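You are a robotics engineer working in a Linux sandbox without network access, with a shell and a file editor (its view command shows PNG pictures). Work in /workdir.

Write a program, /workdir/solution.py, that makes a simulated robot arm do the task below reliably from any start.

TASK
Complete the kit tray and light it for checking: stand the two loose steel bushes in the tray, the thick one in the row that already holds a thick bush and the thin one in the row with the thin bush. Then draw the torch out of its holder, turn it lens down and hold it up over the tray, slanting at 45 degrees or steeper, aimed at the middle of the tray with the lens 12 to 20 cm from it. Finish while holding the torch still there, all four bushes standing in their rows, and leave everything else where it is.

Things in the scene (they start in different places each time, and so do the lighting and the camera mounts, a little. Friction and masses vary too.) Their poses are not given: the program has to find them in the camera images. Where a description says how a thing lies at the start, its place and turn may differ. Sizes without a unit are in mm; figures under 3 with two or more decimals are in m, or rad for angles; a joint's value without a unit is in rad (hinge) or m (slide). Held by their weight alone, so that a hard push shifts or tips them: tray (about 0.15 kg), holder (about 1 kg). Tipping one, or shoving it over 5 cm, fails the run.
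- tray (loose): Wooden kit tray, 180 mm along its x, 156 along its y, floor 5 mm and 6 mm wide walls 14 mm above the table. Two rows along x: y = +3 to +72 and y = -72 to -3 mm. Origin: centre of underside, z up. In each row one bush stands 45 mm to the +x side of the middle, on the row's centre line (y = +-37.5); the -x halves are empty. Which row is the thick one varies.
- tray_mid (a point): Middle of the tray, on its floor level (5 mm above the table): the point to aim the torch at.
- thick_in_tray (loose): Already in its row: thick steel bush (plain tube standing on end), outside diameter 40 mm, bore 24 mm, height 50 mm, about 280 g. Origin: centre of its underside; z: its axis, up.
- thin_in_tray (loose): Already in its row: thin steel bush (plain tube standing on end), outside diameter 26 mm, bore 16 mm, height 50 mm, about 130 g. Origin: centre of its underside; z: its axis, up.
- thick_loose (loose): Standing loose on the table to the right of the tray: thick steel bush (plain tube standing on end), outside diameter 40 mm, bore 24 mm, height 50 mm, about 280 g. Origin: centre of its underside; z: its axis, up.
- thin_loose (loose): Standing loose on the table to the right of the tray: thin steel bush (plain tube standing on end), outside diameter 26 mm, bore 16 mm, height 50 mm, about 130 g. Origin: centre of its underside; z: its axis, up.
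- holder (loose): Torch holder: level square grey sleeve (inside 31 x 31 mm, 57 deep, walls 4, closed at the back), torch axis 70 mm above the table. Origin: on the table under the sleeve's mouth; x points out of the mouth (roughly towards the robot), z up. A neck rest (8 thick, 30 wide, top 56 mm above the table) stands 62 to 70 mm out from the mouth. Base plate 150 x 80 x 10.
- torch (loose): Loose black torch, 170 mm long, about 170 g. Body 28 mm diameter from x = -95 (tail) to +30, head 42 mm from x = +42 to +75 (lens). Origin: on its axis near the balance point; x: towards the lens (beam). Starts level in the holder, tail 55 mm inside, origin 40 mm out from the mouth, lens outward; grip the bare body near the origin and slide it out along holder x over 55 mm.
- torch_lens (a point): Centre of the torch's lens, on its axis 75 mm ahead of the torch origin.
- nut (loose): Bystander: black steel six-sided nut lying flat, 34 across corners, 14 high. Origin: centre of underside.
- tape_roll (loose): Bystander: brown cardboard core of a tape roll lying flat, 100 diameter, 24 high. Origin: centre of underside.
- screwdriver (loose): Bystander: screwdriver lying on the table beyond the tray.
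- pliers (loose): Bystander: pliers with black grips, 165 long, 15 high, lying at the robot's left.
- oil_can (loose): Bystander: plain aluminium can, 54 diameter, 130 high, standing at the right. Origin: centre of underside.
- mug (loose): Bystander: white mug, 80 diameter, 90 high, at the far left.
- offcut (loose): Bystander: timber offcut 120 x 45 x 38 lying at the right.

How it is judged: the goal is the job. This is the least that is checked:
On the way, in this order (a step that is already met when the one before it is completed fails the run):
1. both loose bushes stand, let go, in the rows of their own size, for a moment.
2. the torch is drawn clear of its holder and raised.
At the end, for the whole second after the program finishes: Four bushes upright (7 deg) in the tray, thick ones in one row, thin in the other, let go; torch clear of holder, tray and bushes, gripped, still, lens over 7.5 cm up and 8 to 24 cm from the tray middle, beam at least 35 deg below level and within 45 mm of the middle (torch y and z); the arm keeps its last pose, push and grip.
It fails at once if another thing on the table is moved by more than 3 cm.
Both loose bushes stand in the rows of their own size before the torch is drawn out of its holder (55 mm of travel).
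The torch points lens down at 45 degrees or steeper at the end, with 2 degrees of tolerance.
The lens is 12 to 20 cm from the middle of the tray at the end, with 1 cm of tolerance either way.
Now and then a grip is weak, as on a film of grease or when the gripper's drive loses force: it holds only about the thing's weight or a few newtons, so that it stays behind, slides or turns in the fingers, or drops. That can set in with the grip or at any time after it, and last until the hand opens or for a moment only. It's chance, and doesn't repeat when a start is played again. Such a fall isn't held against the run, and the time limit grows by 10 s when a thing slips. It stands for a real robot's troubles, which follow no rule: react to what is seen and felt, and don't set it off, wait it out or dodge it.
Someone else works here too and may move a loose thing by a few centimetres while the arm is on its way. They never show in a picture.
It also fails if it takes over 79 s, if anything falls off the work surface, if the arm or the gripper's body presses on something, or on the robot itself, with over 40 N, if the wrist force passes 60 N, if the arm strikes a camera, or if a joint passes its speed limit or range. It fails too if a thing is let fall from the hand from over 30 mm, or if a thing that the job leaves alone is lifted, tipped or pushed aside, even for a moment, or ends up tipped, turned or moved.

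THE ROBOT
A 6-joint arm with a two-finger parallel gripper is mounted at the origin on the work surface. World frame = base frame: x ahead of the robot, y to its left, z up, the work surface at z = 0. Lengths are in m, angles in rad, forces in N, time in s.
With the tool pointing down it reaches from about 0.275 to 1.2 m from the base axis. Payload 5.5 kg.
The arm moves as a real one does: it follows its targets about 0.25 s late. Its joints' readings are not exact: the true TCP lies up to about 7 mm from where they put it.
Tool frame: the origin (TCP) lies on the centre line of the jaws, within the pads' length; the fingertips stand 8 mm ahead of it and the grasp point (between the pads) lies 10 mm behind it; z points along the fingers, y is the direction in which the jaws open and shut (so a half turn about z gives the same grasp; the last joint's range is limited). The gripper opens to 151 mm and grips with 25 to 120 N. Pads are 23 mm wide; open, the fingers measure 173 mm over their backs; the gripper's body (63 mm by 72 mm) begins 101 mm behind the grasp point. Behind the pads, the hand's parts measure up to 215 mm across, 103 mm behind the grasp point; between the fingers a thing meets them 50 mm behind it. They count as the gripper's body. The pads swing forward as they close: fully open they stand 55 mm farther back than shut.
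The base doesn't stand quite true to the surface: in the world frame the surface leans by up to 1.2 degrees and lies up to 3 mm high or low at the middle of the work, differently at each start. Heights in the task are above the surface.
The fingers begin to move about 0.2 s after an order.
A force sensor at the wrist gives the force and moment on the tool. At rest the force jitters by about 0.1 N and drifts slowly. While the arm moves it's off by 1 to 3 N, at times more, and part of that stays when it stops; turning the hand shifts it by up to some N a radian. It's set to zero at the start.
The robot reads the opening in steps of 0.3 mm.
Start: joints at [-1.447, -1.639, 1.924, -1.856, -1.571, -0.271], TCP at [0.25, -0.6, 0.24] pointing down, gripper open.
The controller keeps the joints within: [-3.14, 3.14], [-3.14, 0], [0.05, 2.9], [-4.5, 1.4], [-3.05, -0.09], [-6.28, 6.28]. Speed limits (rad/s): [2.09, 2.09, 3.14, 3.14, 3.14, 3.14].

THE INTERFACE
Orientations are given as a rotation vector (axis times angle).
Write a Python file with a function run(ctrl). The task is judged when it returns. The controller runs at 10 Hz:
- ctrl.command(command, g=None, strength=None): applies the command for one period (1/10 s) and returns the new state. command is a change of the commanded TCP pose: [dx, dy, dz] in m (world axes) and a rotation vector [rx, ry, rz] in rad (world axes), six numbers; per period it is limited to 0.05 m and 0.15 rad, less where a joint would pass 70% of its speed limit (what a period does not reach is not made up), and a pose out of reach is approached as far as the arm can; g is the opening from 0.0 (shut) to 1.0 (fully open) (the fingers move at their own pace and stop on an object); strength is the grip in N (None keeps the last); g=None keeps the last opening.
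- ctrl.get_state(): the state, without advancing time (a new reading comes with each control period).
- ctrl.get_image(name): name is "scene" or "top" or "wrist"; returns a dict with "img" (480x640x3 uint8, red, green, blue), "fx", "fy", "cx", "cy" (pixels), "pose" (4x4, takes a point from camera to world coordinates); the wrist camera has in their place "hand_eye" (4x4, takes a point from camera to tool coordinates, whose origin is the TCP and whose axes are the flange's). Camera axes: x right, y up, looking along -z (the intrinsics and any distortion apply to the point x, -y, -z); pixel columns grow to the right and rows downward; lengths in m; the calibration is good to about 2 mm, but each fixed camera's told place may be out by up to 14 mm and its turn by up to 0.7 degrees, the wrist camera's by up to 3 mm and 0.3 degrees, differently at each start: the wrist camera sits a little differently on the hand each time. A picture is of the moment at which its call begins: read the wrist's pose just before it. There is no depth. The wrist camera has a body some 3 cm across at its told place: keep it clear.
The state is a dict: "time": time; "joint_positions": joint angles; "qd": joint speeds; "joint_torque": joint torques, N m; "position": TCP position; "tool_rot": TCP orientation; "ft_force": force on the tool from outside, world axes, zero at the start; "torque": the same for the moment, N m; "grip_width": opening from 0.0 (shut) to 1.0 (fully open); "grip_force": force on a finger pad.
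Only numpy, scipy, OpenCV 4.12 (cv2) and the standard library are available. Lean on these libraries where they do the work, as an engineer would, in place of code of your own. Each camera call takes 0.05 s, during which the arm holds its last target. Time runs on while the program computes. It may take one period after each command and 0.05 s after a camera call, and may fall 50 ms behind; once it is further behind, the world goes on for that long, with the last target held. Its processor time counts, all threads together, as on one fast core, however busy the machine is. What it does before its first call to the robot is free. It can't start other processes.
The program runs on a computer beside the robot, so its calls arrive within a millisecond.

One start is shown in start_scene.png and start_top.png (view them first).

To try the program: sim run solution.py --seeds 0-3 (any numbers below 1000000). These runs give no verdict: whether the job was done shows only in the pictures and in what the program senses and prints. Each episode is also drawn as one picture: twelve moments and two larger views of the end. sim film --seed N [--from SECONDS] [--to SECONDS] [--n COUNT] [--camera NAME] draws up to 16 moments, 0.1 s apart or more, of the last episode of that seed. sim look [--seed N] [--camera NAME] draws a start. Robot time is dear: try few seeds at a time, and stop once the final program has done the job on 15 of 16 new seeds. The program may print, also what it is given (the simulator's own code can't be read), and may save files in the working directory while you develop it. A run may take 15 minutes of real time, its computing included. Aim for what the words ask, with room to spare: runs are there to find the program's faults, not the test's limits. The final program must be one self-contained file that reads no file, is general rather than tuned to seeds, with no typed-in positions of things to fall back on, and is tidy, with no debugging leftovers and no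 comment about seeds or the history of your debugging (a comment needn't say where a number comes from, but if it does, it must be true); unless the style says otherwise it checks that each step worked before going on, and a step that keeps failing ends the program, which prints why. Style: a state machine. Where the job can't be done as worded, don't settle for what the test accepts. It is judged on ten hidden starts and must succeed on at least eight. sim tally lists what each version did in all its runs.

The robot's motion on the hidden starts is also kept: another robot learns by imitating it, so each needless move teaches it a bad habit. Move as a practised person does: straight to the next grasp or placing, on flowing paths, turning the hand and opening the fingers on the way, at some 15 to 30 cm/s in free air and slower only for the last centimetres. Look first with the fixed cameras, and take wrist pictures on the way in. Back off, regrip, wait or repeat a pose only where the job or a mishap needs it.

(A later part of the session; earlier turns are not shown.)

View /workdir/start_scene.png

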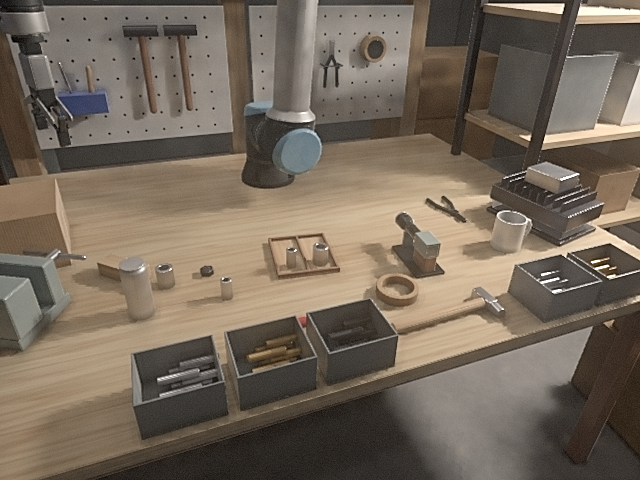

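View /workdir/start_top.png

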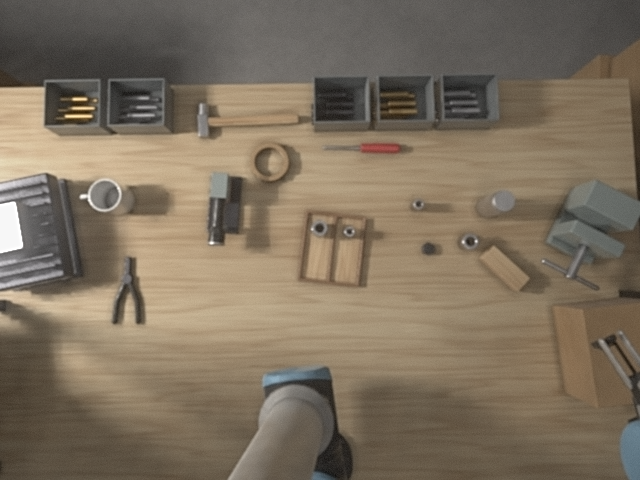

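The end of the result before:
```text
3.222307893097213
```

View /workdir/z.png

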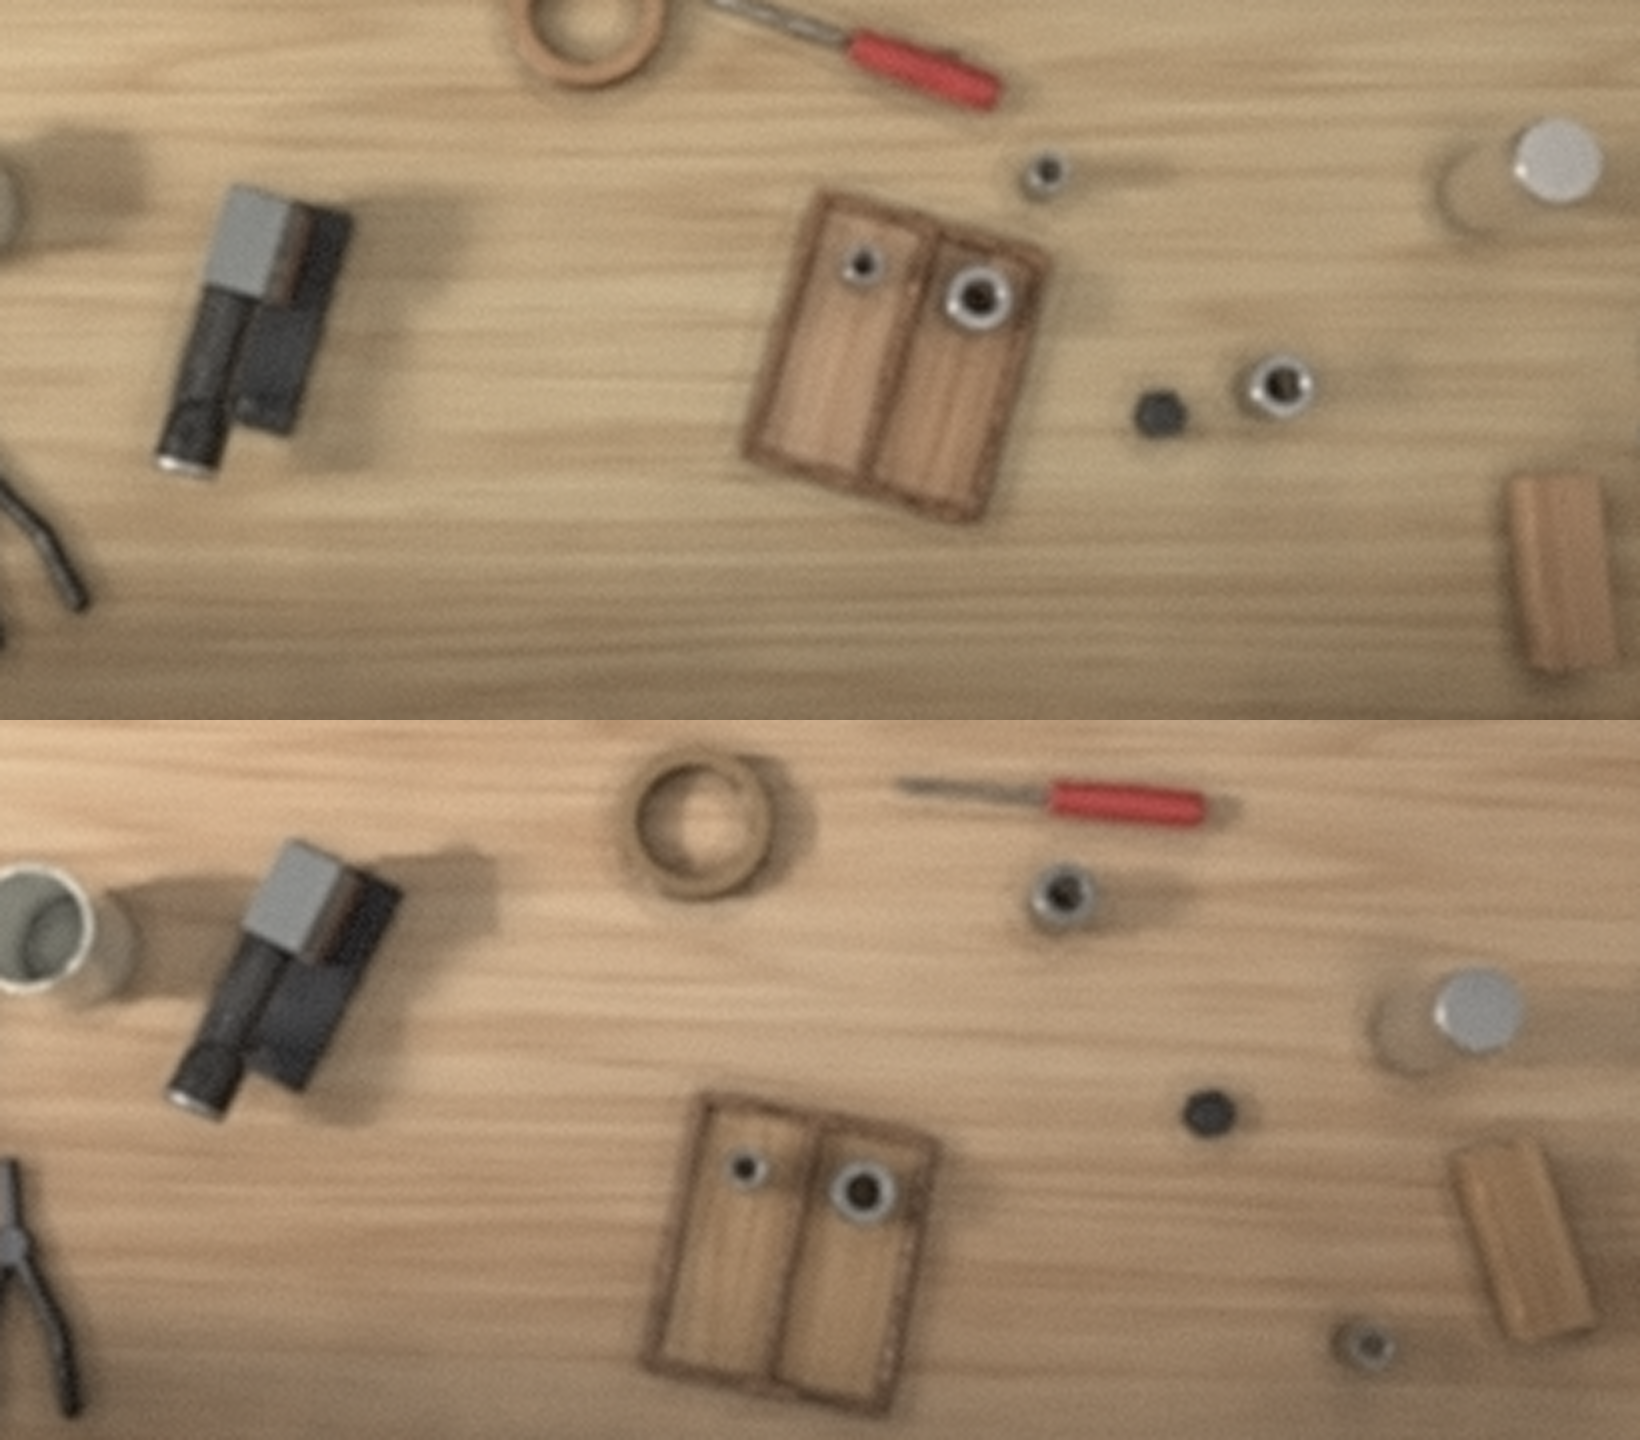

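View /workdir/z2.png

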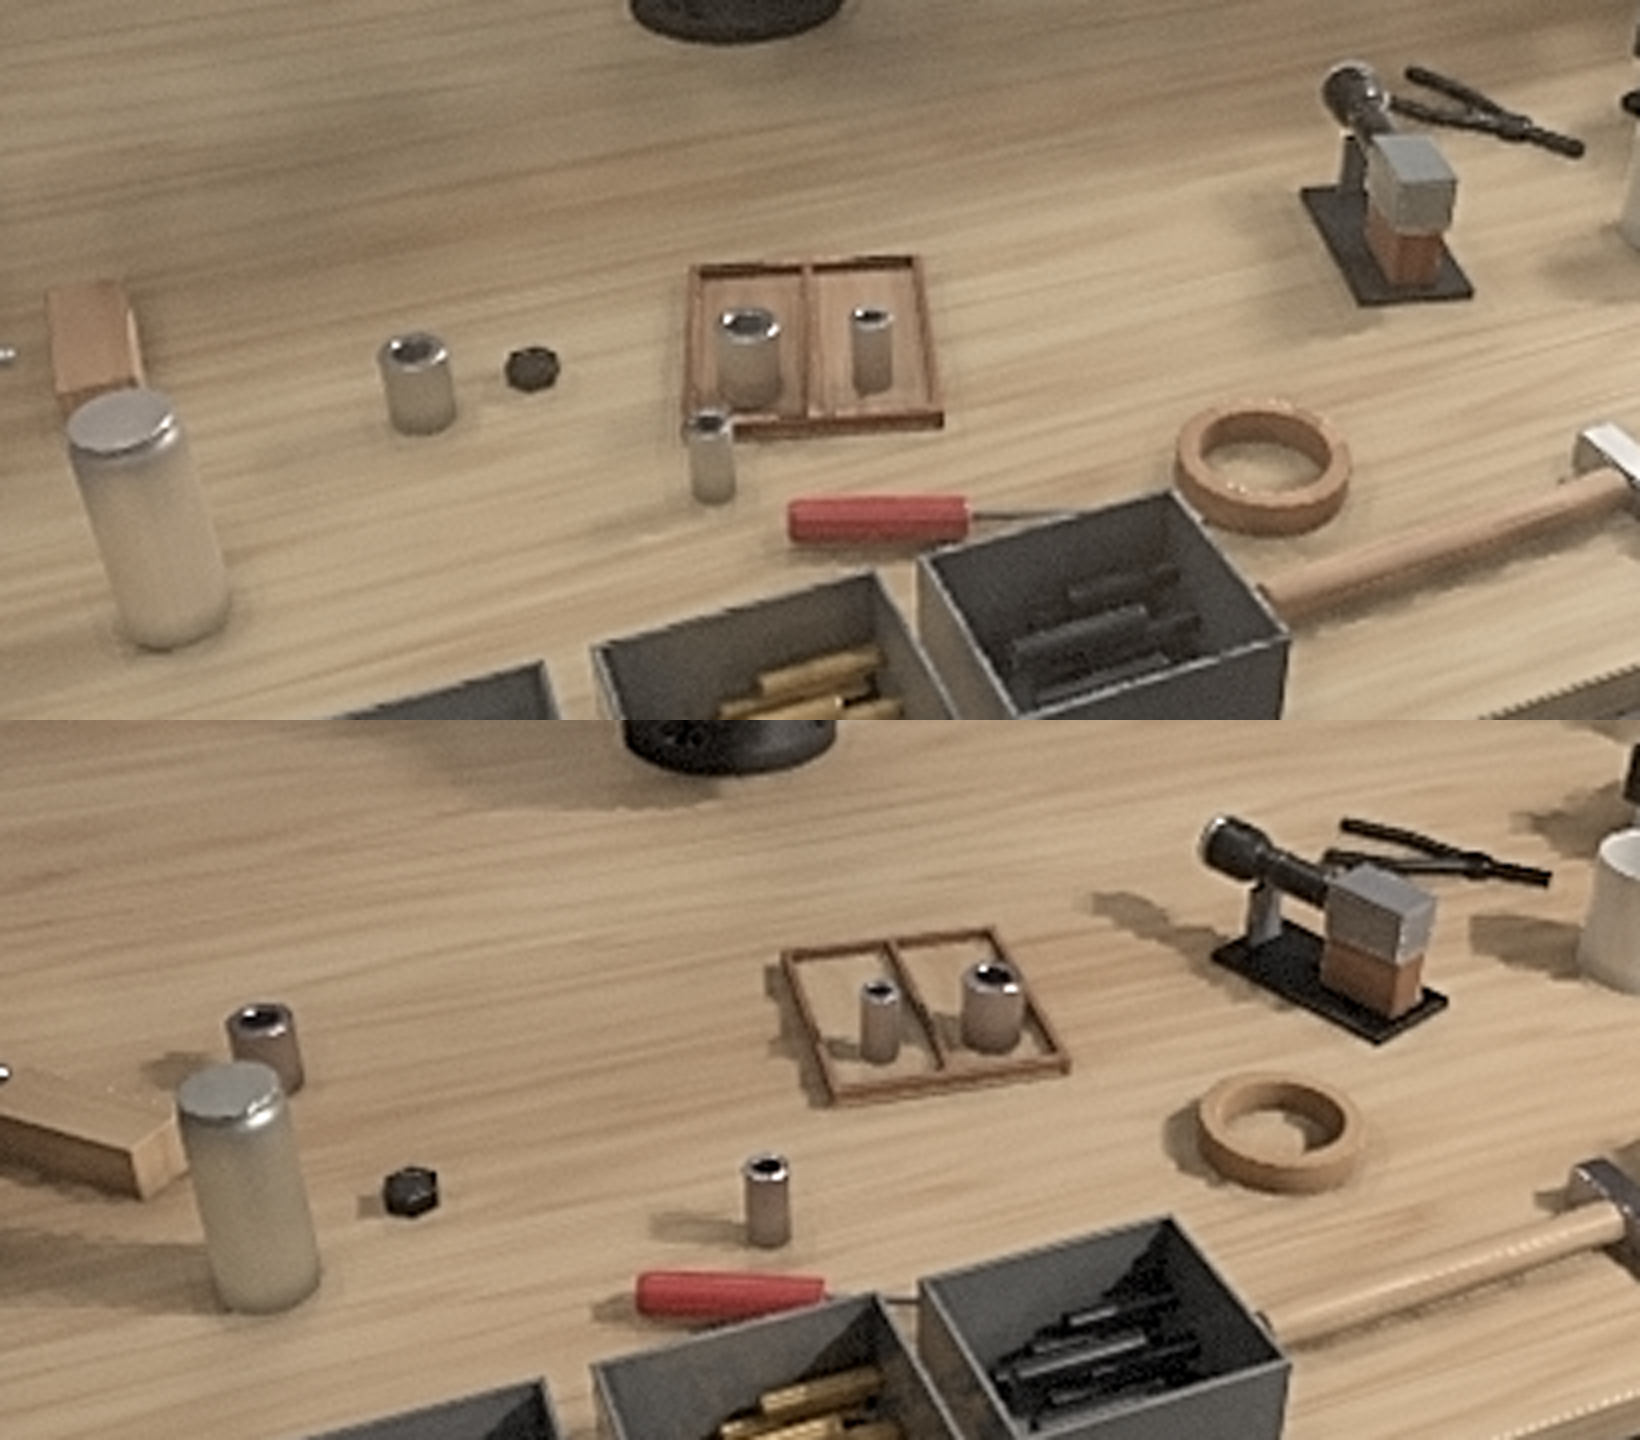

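```bash
cd /workdir; cat > v3.py <<'E'
import pickle,glob,cv2,numpy as np
fs=sorted(glob.glob('data/cap_*.pkl'))
D=[pickle.load(open(f,'rb')) for f in fs]
def fk(q):
    d=[0.1807,0,0,0.17415,0.11985,0.11655];a=[0,-0.6127,-0.57155,0,0,0];al=[np.pi/2,0,0,np.pi/2,-np.pi/2,0]
    T=np.diag([-1.,-1,1,1])
    for i in range(6):
        c,s=np.cos(q[i]),np.sin(q[i]);ca,sa=np.cos(al[i]),np.sin(al[i])
        T=T@np.array([[c,-s*ca,s*sa,a[i]*c],[s,c*ca,-c*sa,a[i]*s],[0,sa,ca,d[i]],[0,0,0,1]])
    return T
print(fk(D[0]['state']['joint_positions']).round(4))
def rect(v,z,x0,x1,y0,y1,res):
    K=np.array([[v['fx'],0,v['cx']],[0,v['fy'],v['cy']],[0,0,1]])@np.diag([1,-1,-1])
    P=K@np.linalg.inv(v['pose'])[:3]
    A=np.array([[0,-res,x1],[-res,0,y1],[0,0,z],[0,0,1]])
    return cv2.warpPerspective(v['img'],P@A,(int((y1-y0)/res),int((x1-x0)/res)),flags=cv2.INTER_CUBIC|cv2.WARP_INVERSE_MAP)
rows=[]
for i in (0,1,3,6,7,11):
    r=rect(D[i]['top'],0.05,0.3,0.85,-0.62,0.62,0.002)
    f=r.astype(np.float32)+8
    c=np.log(f[...,0]/f[...,2]); c2=np.log(f[...,0]/f[...,1])-0.4*c
    g=lambda a:cv2.cvtColor(np.clip(a,0,255).astype(np.uint8),cv2.COLOR_GRAY2RGB)
    rows.append(np.hstack([r,g(c*350+30),g(c2*1200+100)]))
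cv2.imwrite('z.png',np.vstack(rows)[...,::-1])
E
python3 v3.py
```

View /workdir/z.png

```text
[[-0.9231 -0.3846 -0.      0.2502]
 [-0.3846  0.9231  0.     -0.6004]
 [-0.      0.     -1.      0.5145]
 [ 0.      0.      0.      1.    ]]
```

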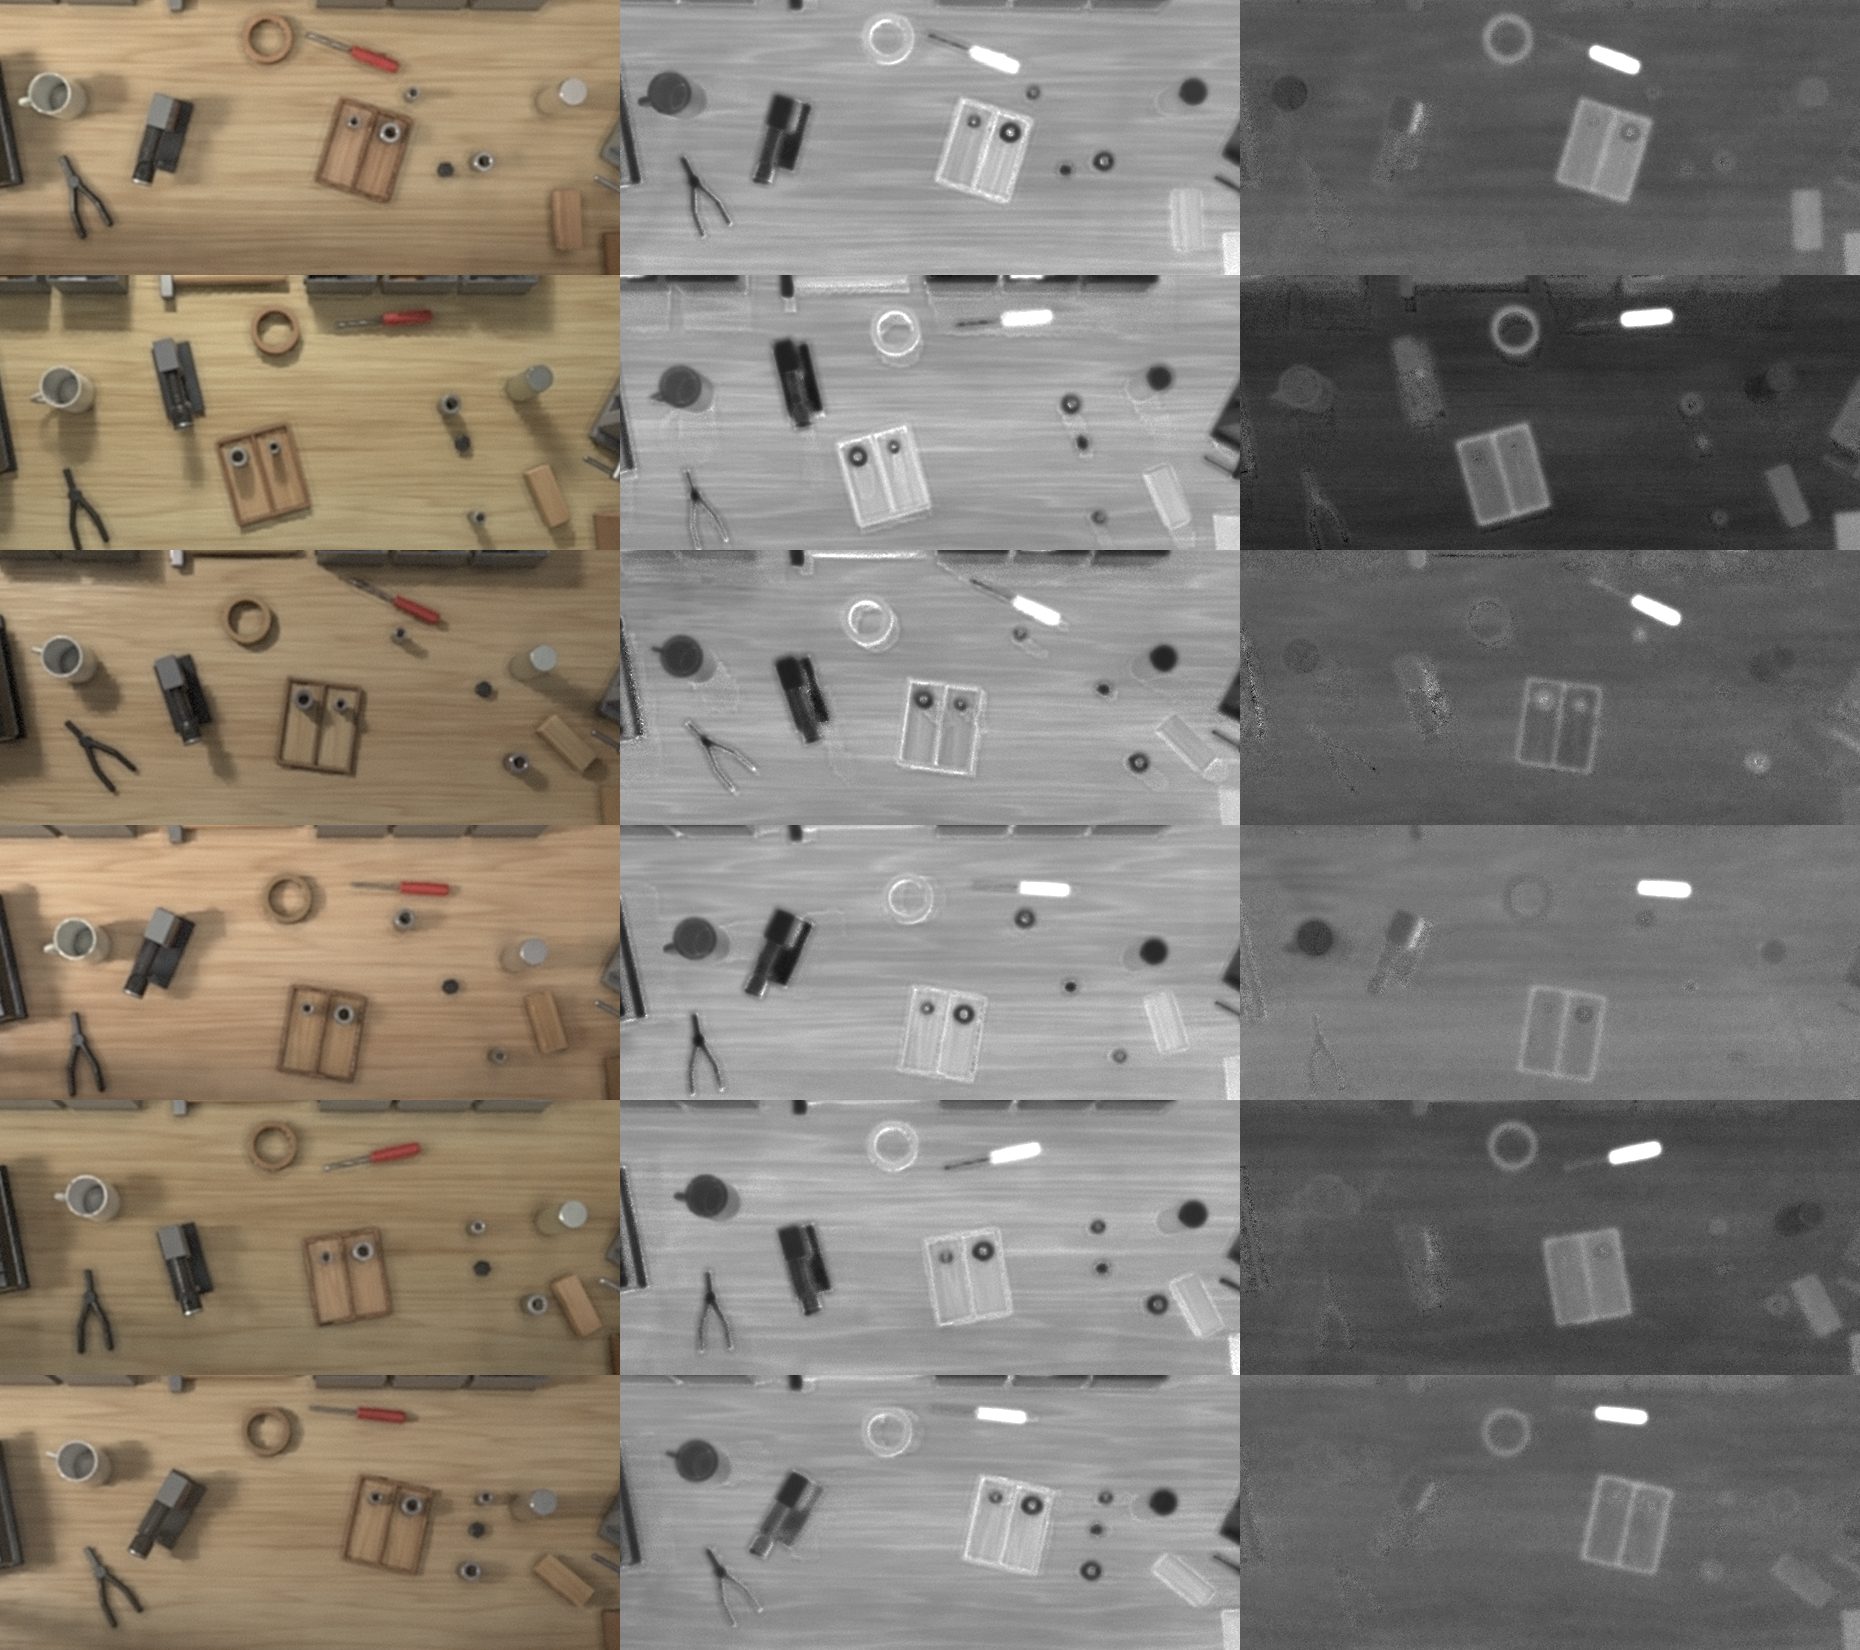

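```bash
cd /workdir; cat > det.py <<'E'
import numpy as np, cv2
from scipy.spatial.transform import Rotation
class View:
    def __init__(s,shot,tool=None):
        s.img=shot['img']
        s.pose=shot['pose'] if tool is None else tool@shot['hand_eye']
        K=np.array([[shot['fx'],0,shot['cx']],[0,shot['fy'],shot['cy']],[0,0,1]])@np.diag([1,-1,-1])
        s.P=K@np.linalg.inv(s.pose)[:3]
        s.eye=s.pose[:3,3]
        f=np.log(s.img.astype(np.float32)+8)
        s.feat=np.dstack([f.mean(2),f[...,0]-f[...,2],f[...,0]-f[...,1]])
    def px(s,p):
        h=np.asarray(p)@s.P[:,:3].T+s.P[:,3]
        return h[...,:2]/h[...,2:]
    def plan(s,z,lo,hi,res):
        A=np.array([[res,0,lo[0]],[0,res,lo[1]],[0,0,z],[0,0,1]])
        return cv2.warpPerspective(s.feat,s.P@A,(int((hi[0]-lo[0])/res),int((hi[1]-lo[1])/res)),flags=cv2.INTER_LINEAR|cv2.WARP_INVERSE_MAP,borderMode=cv2.BORDER_REPLICATE)
def annulus(a,b,res):
    n=int(b/res)+1
    r=np.hypot(*np.mgrid[-n:n+1,-n:n+1])*res
    k=np.clip((b-r)/res+.5,0,1)*(np.clip((r-a)/res+.5,0,1) if a else 1)
    return (k/k.sum()).astype(np.float32)
def ringscore(pl,ri,ro,res):
    m=lambda a,b:cv2.filter2D(pl[...,:2].copy(),-1,annulus(a,b,res))
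    bore,ring,out=m(0,ri*.8),m(ri*1.1,ro*.95),m(ro*1.15,ro*1.15+.005)
    dark=ring[...,0]-bore[...,0]
    grey=out[...,1]-ring[...,1]
    lit=ring[...,0]-out[...,0]
    return dark,grey,lit
def peaks(s,n,rad):
    s=s.copy();o=[]
    for _ in range(n):
        _,v,_,l=cv2.minMaxLoc(s);o.append((v,l));cv2.circle(s,l,rad,-9,-1)
    return o
def boxes(bx,yaw,half,res):
    n=int(half/res);g=np.mgrid[-n:n+1,-n:n+1]*res
    x=g[1]*np.cos(yaw)+g[0]*np.sin(yaw);y=-g[1]*np.sin(yaw)+g[0]*np.cos(yaw)
    t=np.zeros(x.shape,np.float32)
    for (x0,x1,y0,y1,v) in bx:
        a=np.clip(np.minimum(np.minimum(x-x0,x1-x),np.minimum(y-y0,y1-y))/res+.5,0,1)
        t+=a*(v-t)
    return t
if __name__=='__main__':
    import pickle,glob,time
    D=[pickle.load(open(f,'rb')) for f in sorted(glob.glob('data/cap_*.pkl'))]
    for d in D:
        v=View(d['top']);lo,hi,res=np.array([.28,-.58]),np.array([.82,.25]),.002
        pl=v.plan(.05,lo,hi,res)
        print()
        for ri,ro in ((.012,.02),(.008,.013)):
            dark,grey,lit=ringscore(pl,ri,ro,res)
            sc=np.sqrt(np.clip(dark,0,None)*np.clip(grey,0,None))
            print(ro,' | '.join('%.2f (%.3f %.3f) %.2f %.2f %.2f'%(s,*(lo+np.array(l)*res),dark[l[::-1]],grey[l[::-1]],lit[l[::-1]]) for s,l in peaks(sc,5,12)))
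E
python3 det.py
```

```text

0.02 0.54 (0.586 -0.160) 1.03 0.28 0.43 | 0.41 (0.528 -0.346) 0.87 0.20 0.16 | 0.16 (0.612 -0.090) 0.30 0.09 0.06 | 0.15 (0.668 -0.206) 0.33 0.07 -0.02 | 0.15 (0.514 -0.276) 0.40 0.06 -0.28
0.013 0.31 (0.608 -0.088) 0.64 0.15 0.04 | 0.24 (0.666 -0.206) 0.51 0.12 -0.01 | 0.19 (0.526 -0.340) 0.58 0.06 -0.06 | 0.15 (0.580 -0.164) 0.49 0.05 -0.11 | 0.15 (0.518 -0.274) 0.29 0.07 -0.20

0.02 0.47 (0.488 0.146) 0.94 0.24 0.18 | 0.40 (0.594 -0.282) 0.82 0.20 0.01 | 0.20 (0.512 0.074) 0.35 0.11 0.12 | 0.18 (0.366 -0.342) 0.47 0.07 -0.01 | 0.18 (0.516 -0.310) 0.35 0.09 -0.26
0.013 0.37 (0.508 0.074) 0.77 0.18 0.04 | 0.24 (0.366 -0.340) 0.59 0.09 -0.08 | 0.23 (0.588 -0.278) 0.67 0.08 -0.12 | 0.17 (0.540 -0.580) 0.27 0.11 0.08 | 0.16 (0.484 0.142) 0.47 0.06 -0.22

0.02 0.39 (0.530 -0.438) 0.85 0.17 0.06 | 0.39 (0.590 0.036) 0.73 0.20 0.12 | 0.18 (0.598 -0.040) 0.44 0.08 0.03 | 0.17 (0.666 -0.140) 0.46 0.06 -0.05 | 0.16 (0.524 -0.336) 0.36 0.07 -0.28
0.013 0.35 (0.594 -0.040) 0.82 0.15 0.04 | 0.30 (0.664 -0.140) 0.73 0.12 -0.01 | 0.16 (0.524 -0.332) 0.29 0.09 -0.17 | 0.15 (0.532 -0.432) 0.53 0.04 -0.20 | 0.13 (0.586 0.030) 0.37 0.04 -0.13

0.02 0.41 (0.554 0.014) 0.91 0.18 0.06 | 0.40 (0.426 -0.416) 0.76 0.21 0.11 | 0.19 (0.548 -0.062) 0.42 0.09 0.10 | 0.19 (0.482 0.246) 0.25 0.14 0.02 | 0.17 (0.578 -0.350) 0.37 0.08 -0.25
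0.013 0.31 (0.542 -0.060) 0.77 0.13 -0.07 | 0.25 (0.684 -0.180) 0.58 0.11 -0.07 | 0.22 (0.550 0.014) 0.76 0.06 -0.27 | 0.18 (0.428 -0.410) 0.45 0.07 -0.06 | 0.17 (0.602 0.246) 0.24 0.12 -0.08

0.02 0.51 (0.544 -0.096) 1.05 0.25 0.17 | 0.42 (0.374 -0.294) 0.94 0.19 0.15 | 0.17 (0.522 -0.172) 0.23 0.13 0.09 | 0.17 (0.592 -0.326) 0.36 0.08 -0.30 | 0.15 (0.626 -0.264) 0.27 0.08 -0.01
0.013 0.40 (0.526 -0.168) 0.73 0.22 0.22 | 0.21 (0.622 -0.262) 0.37 0.11 -0.03 | 0.18 (0.376 -0.288) 0.70 0.05 -0.19 | 0.17 (0.590 -0.322) 0.30 0.10 -0.15 | 0.15 (0.544 -0.094) 0.85 0.02 -0.39

0.02 0.50 (0.604 0.030) 1.05 0.24 0.21 | 0.41 (0.406 -0.254) 0.80 0.21 0.10 | 0.21 (0.628 0.104) 0.33 0.13 0.14 | 0.16 (0.518 -0.282) 0.50 0.05 -0.29 | 0.16 (0.540 -0.360) 0.35 0.07 -0.03
0.013 0.32 (0.624 0.102) 0.67 0.16 0.06 | 0.26 (0.540 -0.356) 0.55 0.13 -0.00 | 0.19 (0.600 0.028) 0.65 0.06 -0.25 | 0.16 (0.406 -0.248) 0.49 0.05 -0.20 | 0.15 (0.512 -0.288) 0.26 0.09 -0.24

0.02 0.49 (0.472 -0.066) 0.93 0.26 0.22 | 0.37 (0.664 -0.188) 0.75 0.18 -0.03 | 0.19 (0.486 0.010) 0.39 0.09 0.06 | 0.18 (0.648 0.246) 0.60 0.06 -0.27 | 0.17 (0.526 -0.274) 0.44 0.06 -0.29
0.013 0.32 (0.484 0.006) 0.66 0.16 0.01 | 0.19 (0.388 -0.378) 0.28 0.12 0.04 | 0.19 (0.660 -0.186) 0.61 0.06 -0.21 | 0.16 (0.652 0.240) 0.37 0.07 -0.23 | 0.16 (0.534 -0.282) 0.29 0.09 -0.26

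0.02 0.44 (0.548 -0.106) 0.81 0.24 0.23 | 0.35 (0.442 -0.454) 0.59 0.20 0.26 | 0.22 (0.440 0.246) 0.33 0.15 0.08 | 0.17 (0.518 -0.348) 0.39 0.07 -0.27 | 0.15 (0.536 -0.028) 0.34 0.07 -0.01
0.013 0.27 (0.598 -0.336) 0.42 0.17 0.19 | 0.23 (0.536 -0.032) 0.46 0.12 -0.07 | 0.15 (0.436 0.238) 0.29 0.08 0.06 | 0.15 (0.444 -0.448) 0.41 0.05 -0.00 | 0.15 (0.522 -0.340) 0.27 0.08 -0.17

0.02 0.35 (0.528 0.050) 0.65 0.19 0.10 | 0.31 (0.414 -0.420) 0.55 0.17 0.14 | 0.16 (0.522 -0.022) 0.31 0.09 0.06 | 0.12 (0.514 -0.334) 0.26 0.06 -0.19 | 0.11 (0.574 -0.286) 0.16 0.08 -0.03
0.013 0.29 (0.524 -0.024) 0.61 0.13 0.04 | 0.27 (0.572 -0.290) 0.48 0.15 0.15 | 0.13 (0.414 -0.412) 0.35 0.05 -0.01 | 0.11 (0.508 -0.344) 0.18 0.07 -0.11 | 0.10 (0.528 0.044) 0.29 0.03 -0.13

0.02 0.51 (0.584 -0.062) 1.07 0.24 0.19 | 0.44 (0.594 -0.200) 0.90 0.21 0.04 | 0.21 (0.576 0.014) 0.44 0.10 0.09 | 0.17 (0.592 -0.314) 0.37 0.08 -0.25 | 0.16 (0.362 -0.410) 0.35 0.07 -0.03
0.013 0.34 (0.572 0.012) 0.82 0.14 -0.05 | 0.24 (0.358 -0.408) 0.52 0.11 -0.03 | 0.22 (0.590 -0.198) 0.81 0.06 -0.26 | 0.16 (0.592 -0.312) 0.31 0.08 -0.21 | 0.16 (0.582 -0.062) 0.83 0.03 -0.37

0.02 0.51 (0.464 -0.178) 1.04 0.25 0.23 | 0.46 (0.494 -0.366) 0.95 0.23 0.22 | 0.20 (0.486 -0.102) 0.43 0.10 0.07 | 0.17 (0.512 -0.298) 0.41 0.07 -0.28 | 0.17 (0.588 0.244) 0.23 0.12 -0.27
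0.013 0.34 (0.356 -0.242) 0.80 0.15 0.08 | 0.34 (0.484 -0.104) 0.76 0.15 -0.02 | 0.20 (0.494 -0.360) 0.59 0.07 -0.10 | 0.18 (0.464 -0.174) 0.78 0.04 -0.33 | 0.16 (0.450 0.238) 0.48 0.06 -0.09

0.02 0.44 (0.590 -0.204) 0.78 0.25 0.22 | 0.36 (0.460 -0.322) 0.69 0.19 0.09 | 0.17 (0.606 -0.126) 0.36 0.08 -0.00 | 0.16 (0.536 -0.336) 0.37 0.07 -0.27 | 0.16 (0.610 -0.352) 0.30 0.08 -0.01
0.013 0.29 (0.606 -0.130) 0.60 0.14 -0.05 | 0.26 (0.606 -0.350) 0.49 0.13 0.03 | 0.16 (0.588 -0.198) 0.48 0.05 -0.16 | 0.15 (0.458 -0.314) 0.37 0.06 -0.09 | 0.14 (0.548 -0.332) 0.23 0.09 -0.19
```

```bash
cd /workdir; cat > det2.py <<'E'
from det import *
def match(img,bx,half,res,yaws):
    best=(-1,)
    for a in yaws:
        t=boxes(bx,a,half,res)
        _,v,_,l=cv2.minMaxLoc(cv2.matchTemplate(img,t,cv2.TM_CCOEFF_NORMED))
        if v>best[0]: best=(v,(np.array(l)+t.shape[0]//2)*res,a)
    return best
TRAY=[(-.09,.09,-.078,.078,1),(-.084,.084,.003,.072,.2),(-.084,.084,-.072,-.003,.2)]
def tray(v):
    lo,hi,res=np.array([.25,-.4]),np.array([.8,.35]),.003
    pl=v.plan(.012,lo,hi,res)
    f=pl[...,2]*4-pl[...,0]
    f=f-cv2.GaussianBlur(f,(0,0),5)
    s,p,a=match(f,TRAY,.125,res,np.radians(np.arange(-40,41,4)))
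    return s,lo+p,a
def holder(v):
    lo,hi,res=np.array([.3,0]),np.array([.88,.65]),.003
    pl=v.plan(.08,lo,hi,res)
    f=-pl[...,1]*2-pl[...,0]*.3
    s,p,a=match(f,[(-.101,-.04,-.02,.02,1),(-.04,.04,-.014,.014,1),(.04,.075,-.021,.021,1),(-.1,.04,.014,.06,.7)],.12,res,np.radians(np.arange(135,226,4)))
    return s,lo+p,a
if __name__=='__main__':
    import pickle,glob,time
    D=[pickle.load(open(f,'rb')) for f in sorted(glob.glob('data/cap_*.pkl'))]
    for d in D:
        v=View(d['top']);t=time.time()
        a=tray(v);b=holder(v)
        print('%.2f'%a[0],a[1].round(3),np.degrees(a[2]).round(),'%.2f'%b[0],b[1].round(3),np.degrees(b[2]).round(),time.time()-t)
E
python3 det2.py
cat det.py | sed '/__main__/,$d' > ex.py; sed '1d;/__main__/,$d' det2.py >> ex.py; cat >> ex.py <<'E'
import pickle,time
def run(ctrl):
    log=[];S=[]
    top=ctrl.get_image('top');v=View(top)
    lo,hi,res=np.array([.3,-.52]),np.array([.75,.2]),.002
    T=tray(v);H=holder(v)
    dark,grey,lit=ringscore(v.plan(.05,lo,hi,res),.012,.02,res)
    pk=[lo+np.array(l)*res for s,l in peaks(np.sqrt(np.clip(dark,0,None)*np.clip(grey,0,None)),2,12)]
    b=min(pk,key=lambda p:p[1])
    s=ctrl.get_state();c=[s['position'].copy(),Rotation.from_rotvec(s['tool_rot'])]
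    def down(yaw,pitch=0): return Rotation.from_euler('z',yaw)*Rotation.from_euler('y',pitch)*Rotation.from_euler('x',np.pi)
    def snap(n='wrist'):
        s=ctrl.get_state();log.append((n,s,ctrl.get_image(n)))
    def go(p,R,n,g=None,ev=3):
        p0,R0=c[0].copy(),c[1];rv=(R*R0.inv()).as_rotvec()
        for i in range(1,n+1):
            u=i/n;u=u*u*(3-2*u)
            pp=p0+(np.array(p)-p0)*u;RR=Rotation.from_rotvec(rv*u)*R0
            s=ctrl.command(np.r_[pp-c[0],(RR*c[1].inv()).as_rotvec()],g=g);c[:]=pp,RR;S.append((pp,s))
            if i%ev==0: snap()
    def wait(n,g=None):
        for i in range(n): S.append((c[0],ctrl.command(np.zeros(6),g=g)))
        snap()
    go([*b,.19],down(0),22,g=.5)
    go([*b,.085],down(0),9);wait(6)
    wait(10,g=.27);wait(8,g=.18)
    go([*b,.17],down(0),7,g=.4)
    p=T[1]-.045*np.array([np.cos(T[2]),np.sin(T[2])])
    go([*p,.15],down(T[2]),18);go([*p,.085],down(T[2]),6);wait(5)
    go([*p,.17],down(T[2]),7)
    go([*H[1],.2],down(H[2]-np.pi),20)
    go([*H[1],.125],down(H[2]-np.pi),6);wait(5)
    go([*H[1],.135],down(H[2]-np.pi,.35),9);wait(5)
    snap('top');snap('scene')
    pickle.dump((top,log,S,b,T,H),open('data/ex_%d.pkl'%(time.time()*1000),'wb'))
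E
sim run ex.py --seeds 6; ls data pics
```

```text
0.56 [ 0.553 -0.112] -16.0 0.91 [0.558 0.312] 163.0 0.024683237075805664
0.62 [0.448 0.095] 16.0 0.89 [0.609 0.27 ] 195.0 0.023186206817626953
0.60 [ 0.547 -0.01 ] 4.0 0.83 [0.522 0.414] 175.0 0.022948265075683594
0.60 [ 0.499 -0.022] -8.0 0.88 [0.531 0.258] 199.0 0.02277374267578125
0.56 [ 0.49  -0.124] -12.0 0.79 [0.504 0.372] 167.0 0.022629261016845703
0.61 [0.571 0.071] -16.0 0.81 [0.582 0.318] 183.0 0.02266526222229004
0.54 [ 0.433 -0.025] -8.0 0.86 [0.579 0.318] 159.0 0.02376079559326172
0.58 [ 0.496 -0.079] 8.0 0.90 [0.492 0.255] 195.0 0.024171829223632812
0.60 [0.484 0.011] -4.0 0.85 [0.585 0.294] 183.0 0.023721694946289062
0.62 [ 0.529 -0.037] 8.0 0.78 [0.558 0.351] 163.0 0.023294448852539062
0.60 [ 0.43  -0.133] -16.0 0.88 [0.504 0.264] 191.0 0.02306818962097168
0.59 [ 0.553 -0.16 ] -12.0 0.84 [0.561 0.303] 151.0 0.02342391014099121
seed 6: ran (17.7 s)
  peaks (forces smoothed over 0.04 s; joint_speed as a share of its limit): {'wrist_N': 1.21, 'joint_speed': 0.28}
seed 6 drawn, picture: /workdir/pics/film_13_6.png
1 run
data:
cap_1799213035265.pkl
cap_1799213035270.pkl
cap_1799213048393.pkl
cap_1799213048418.pkl
cap_1799213048430.pkl
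cap_1799213048573.pkl
cap_1799213053009.pkl
cap_1799213053030.pkl
cap_1799213053042.pkl
cap_1799213053567.pkl
cap_1799213056984.pkl
cap_1799213057134.pkl
ex_1799213264005.pkl

pics:
film_13_6.png
```

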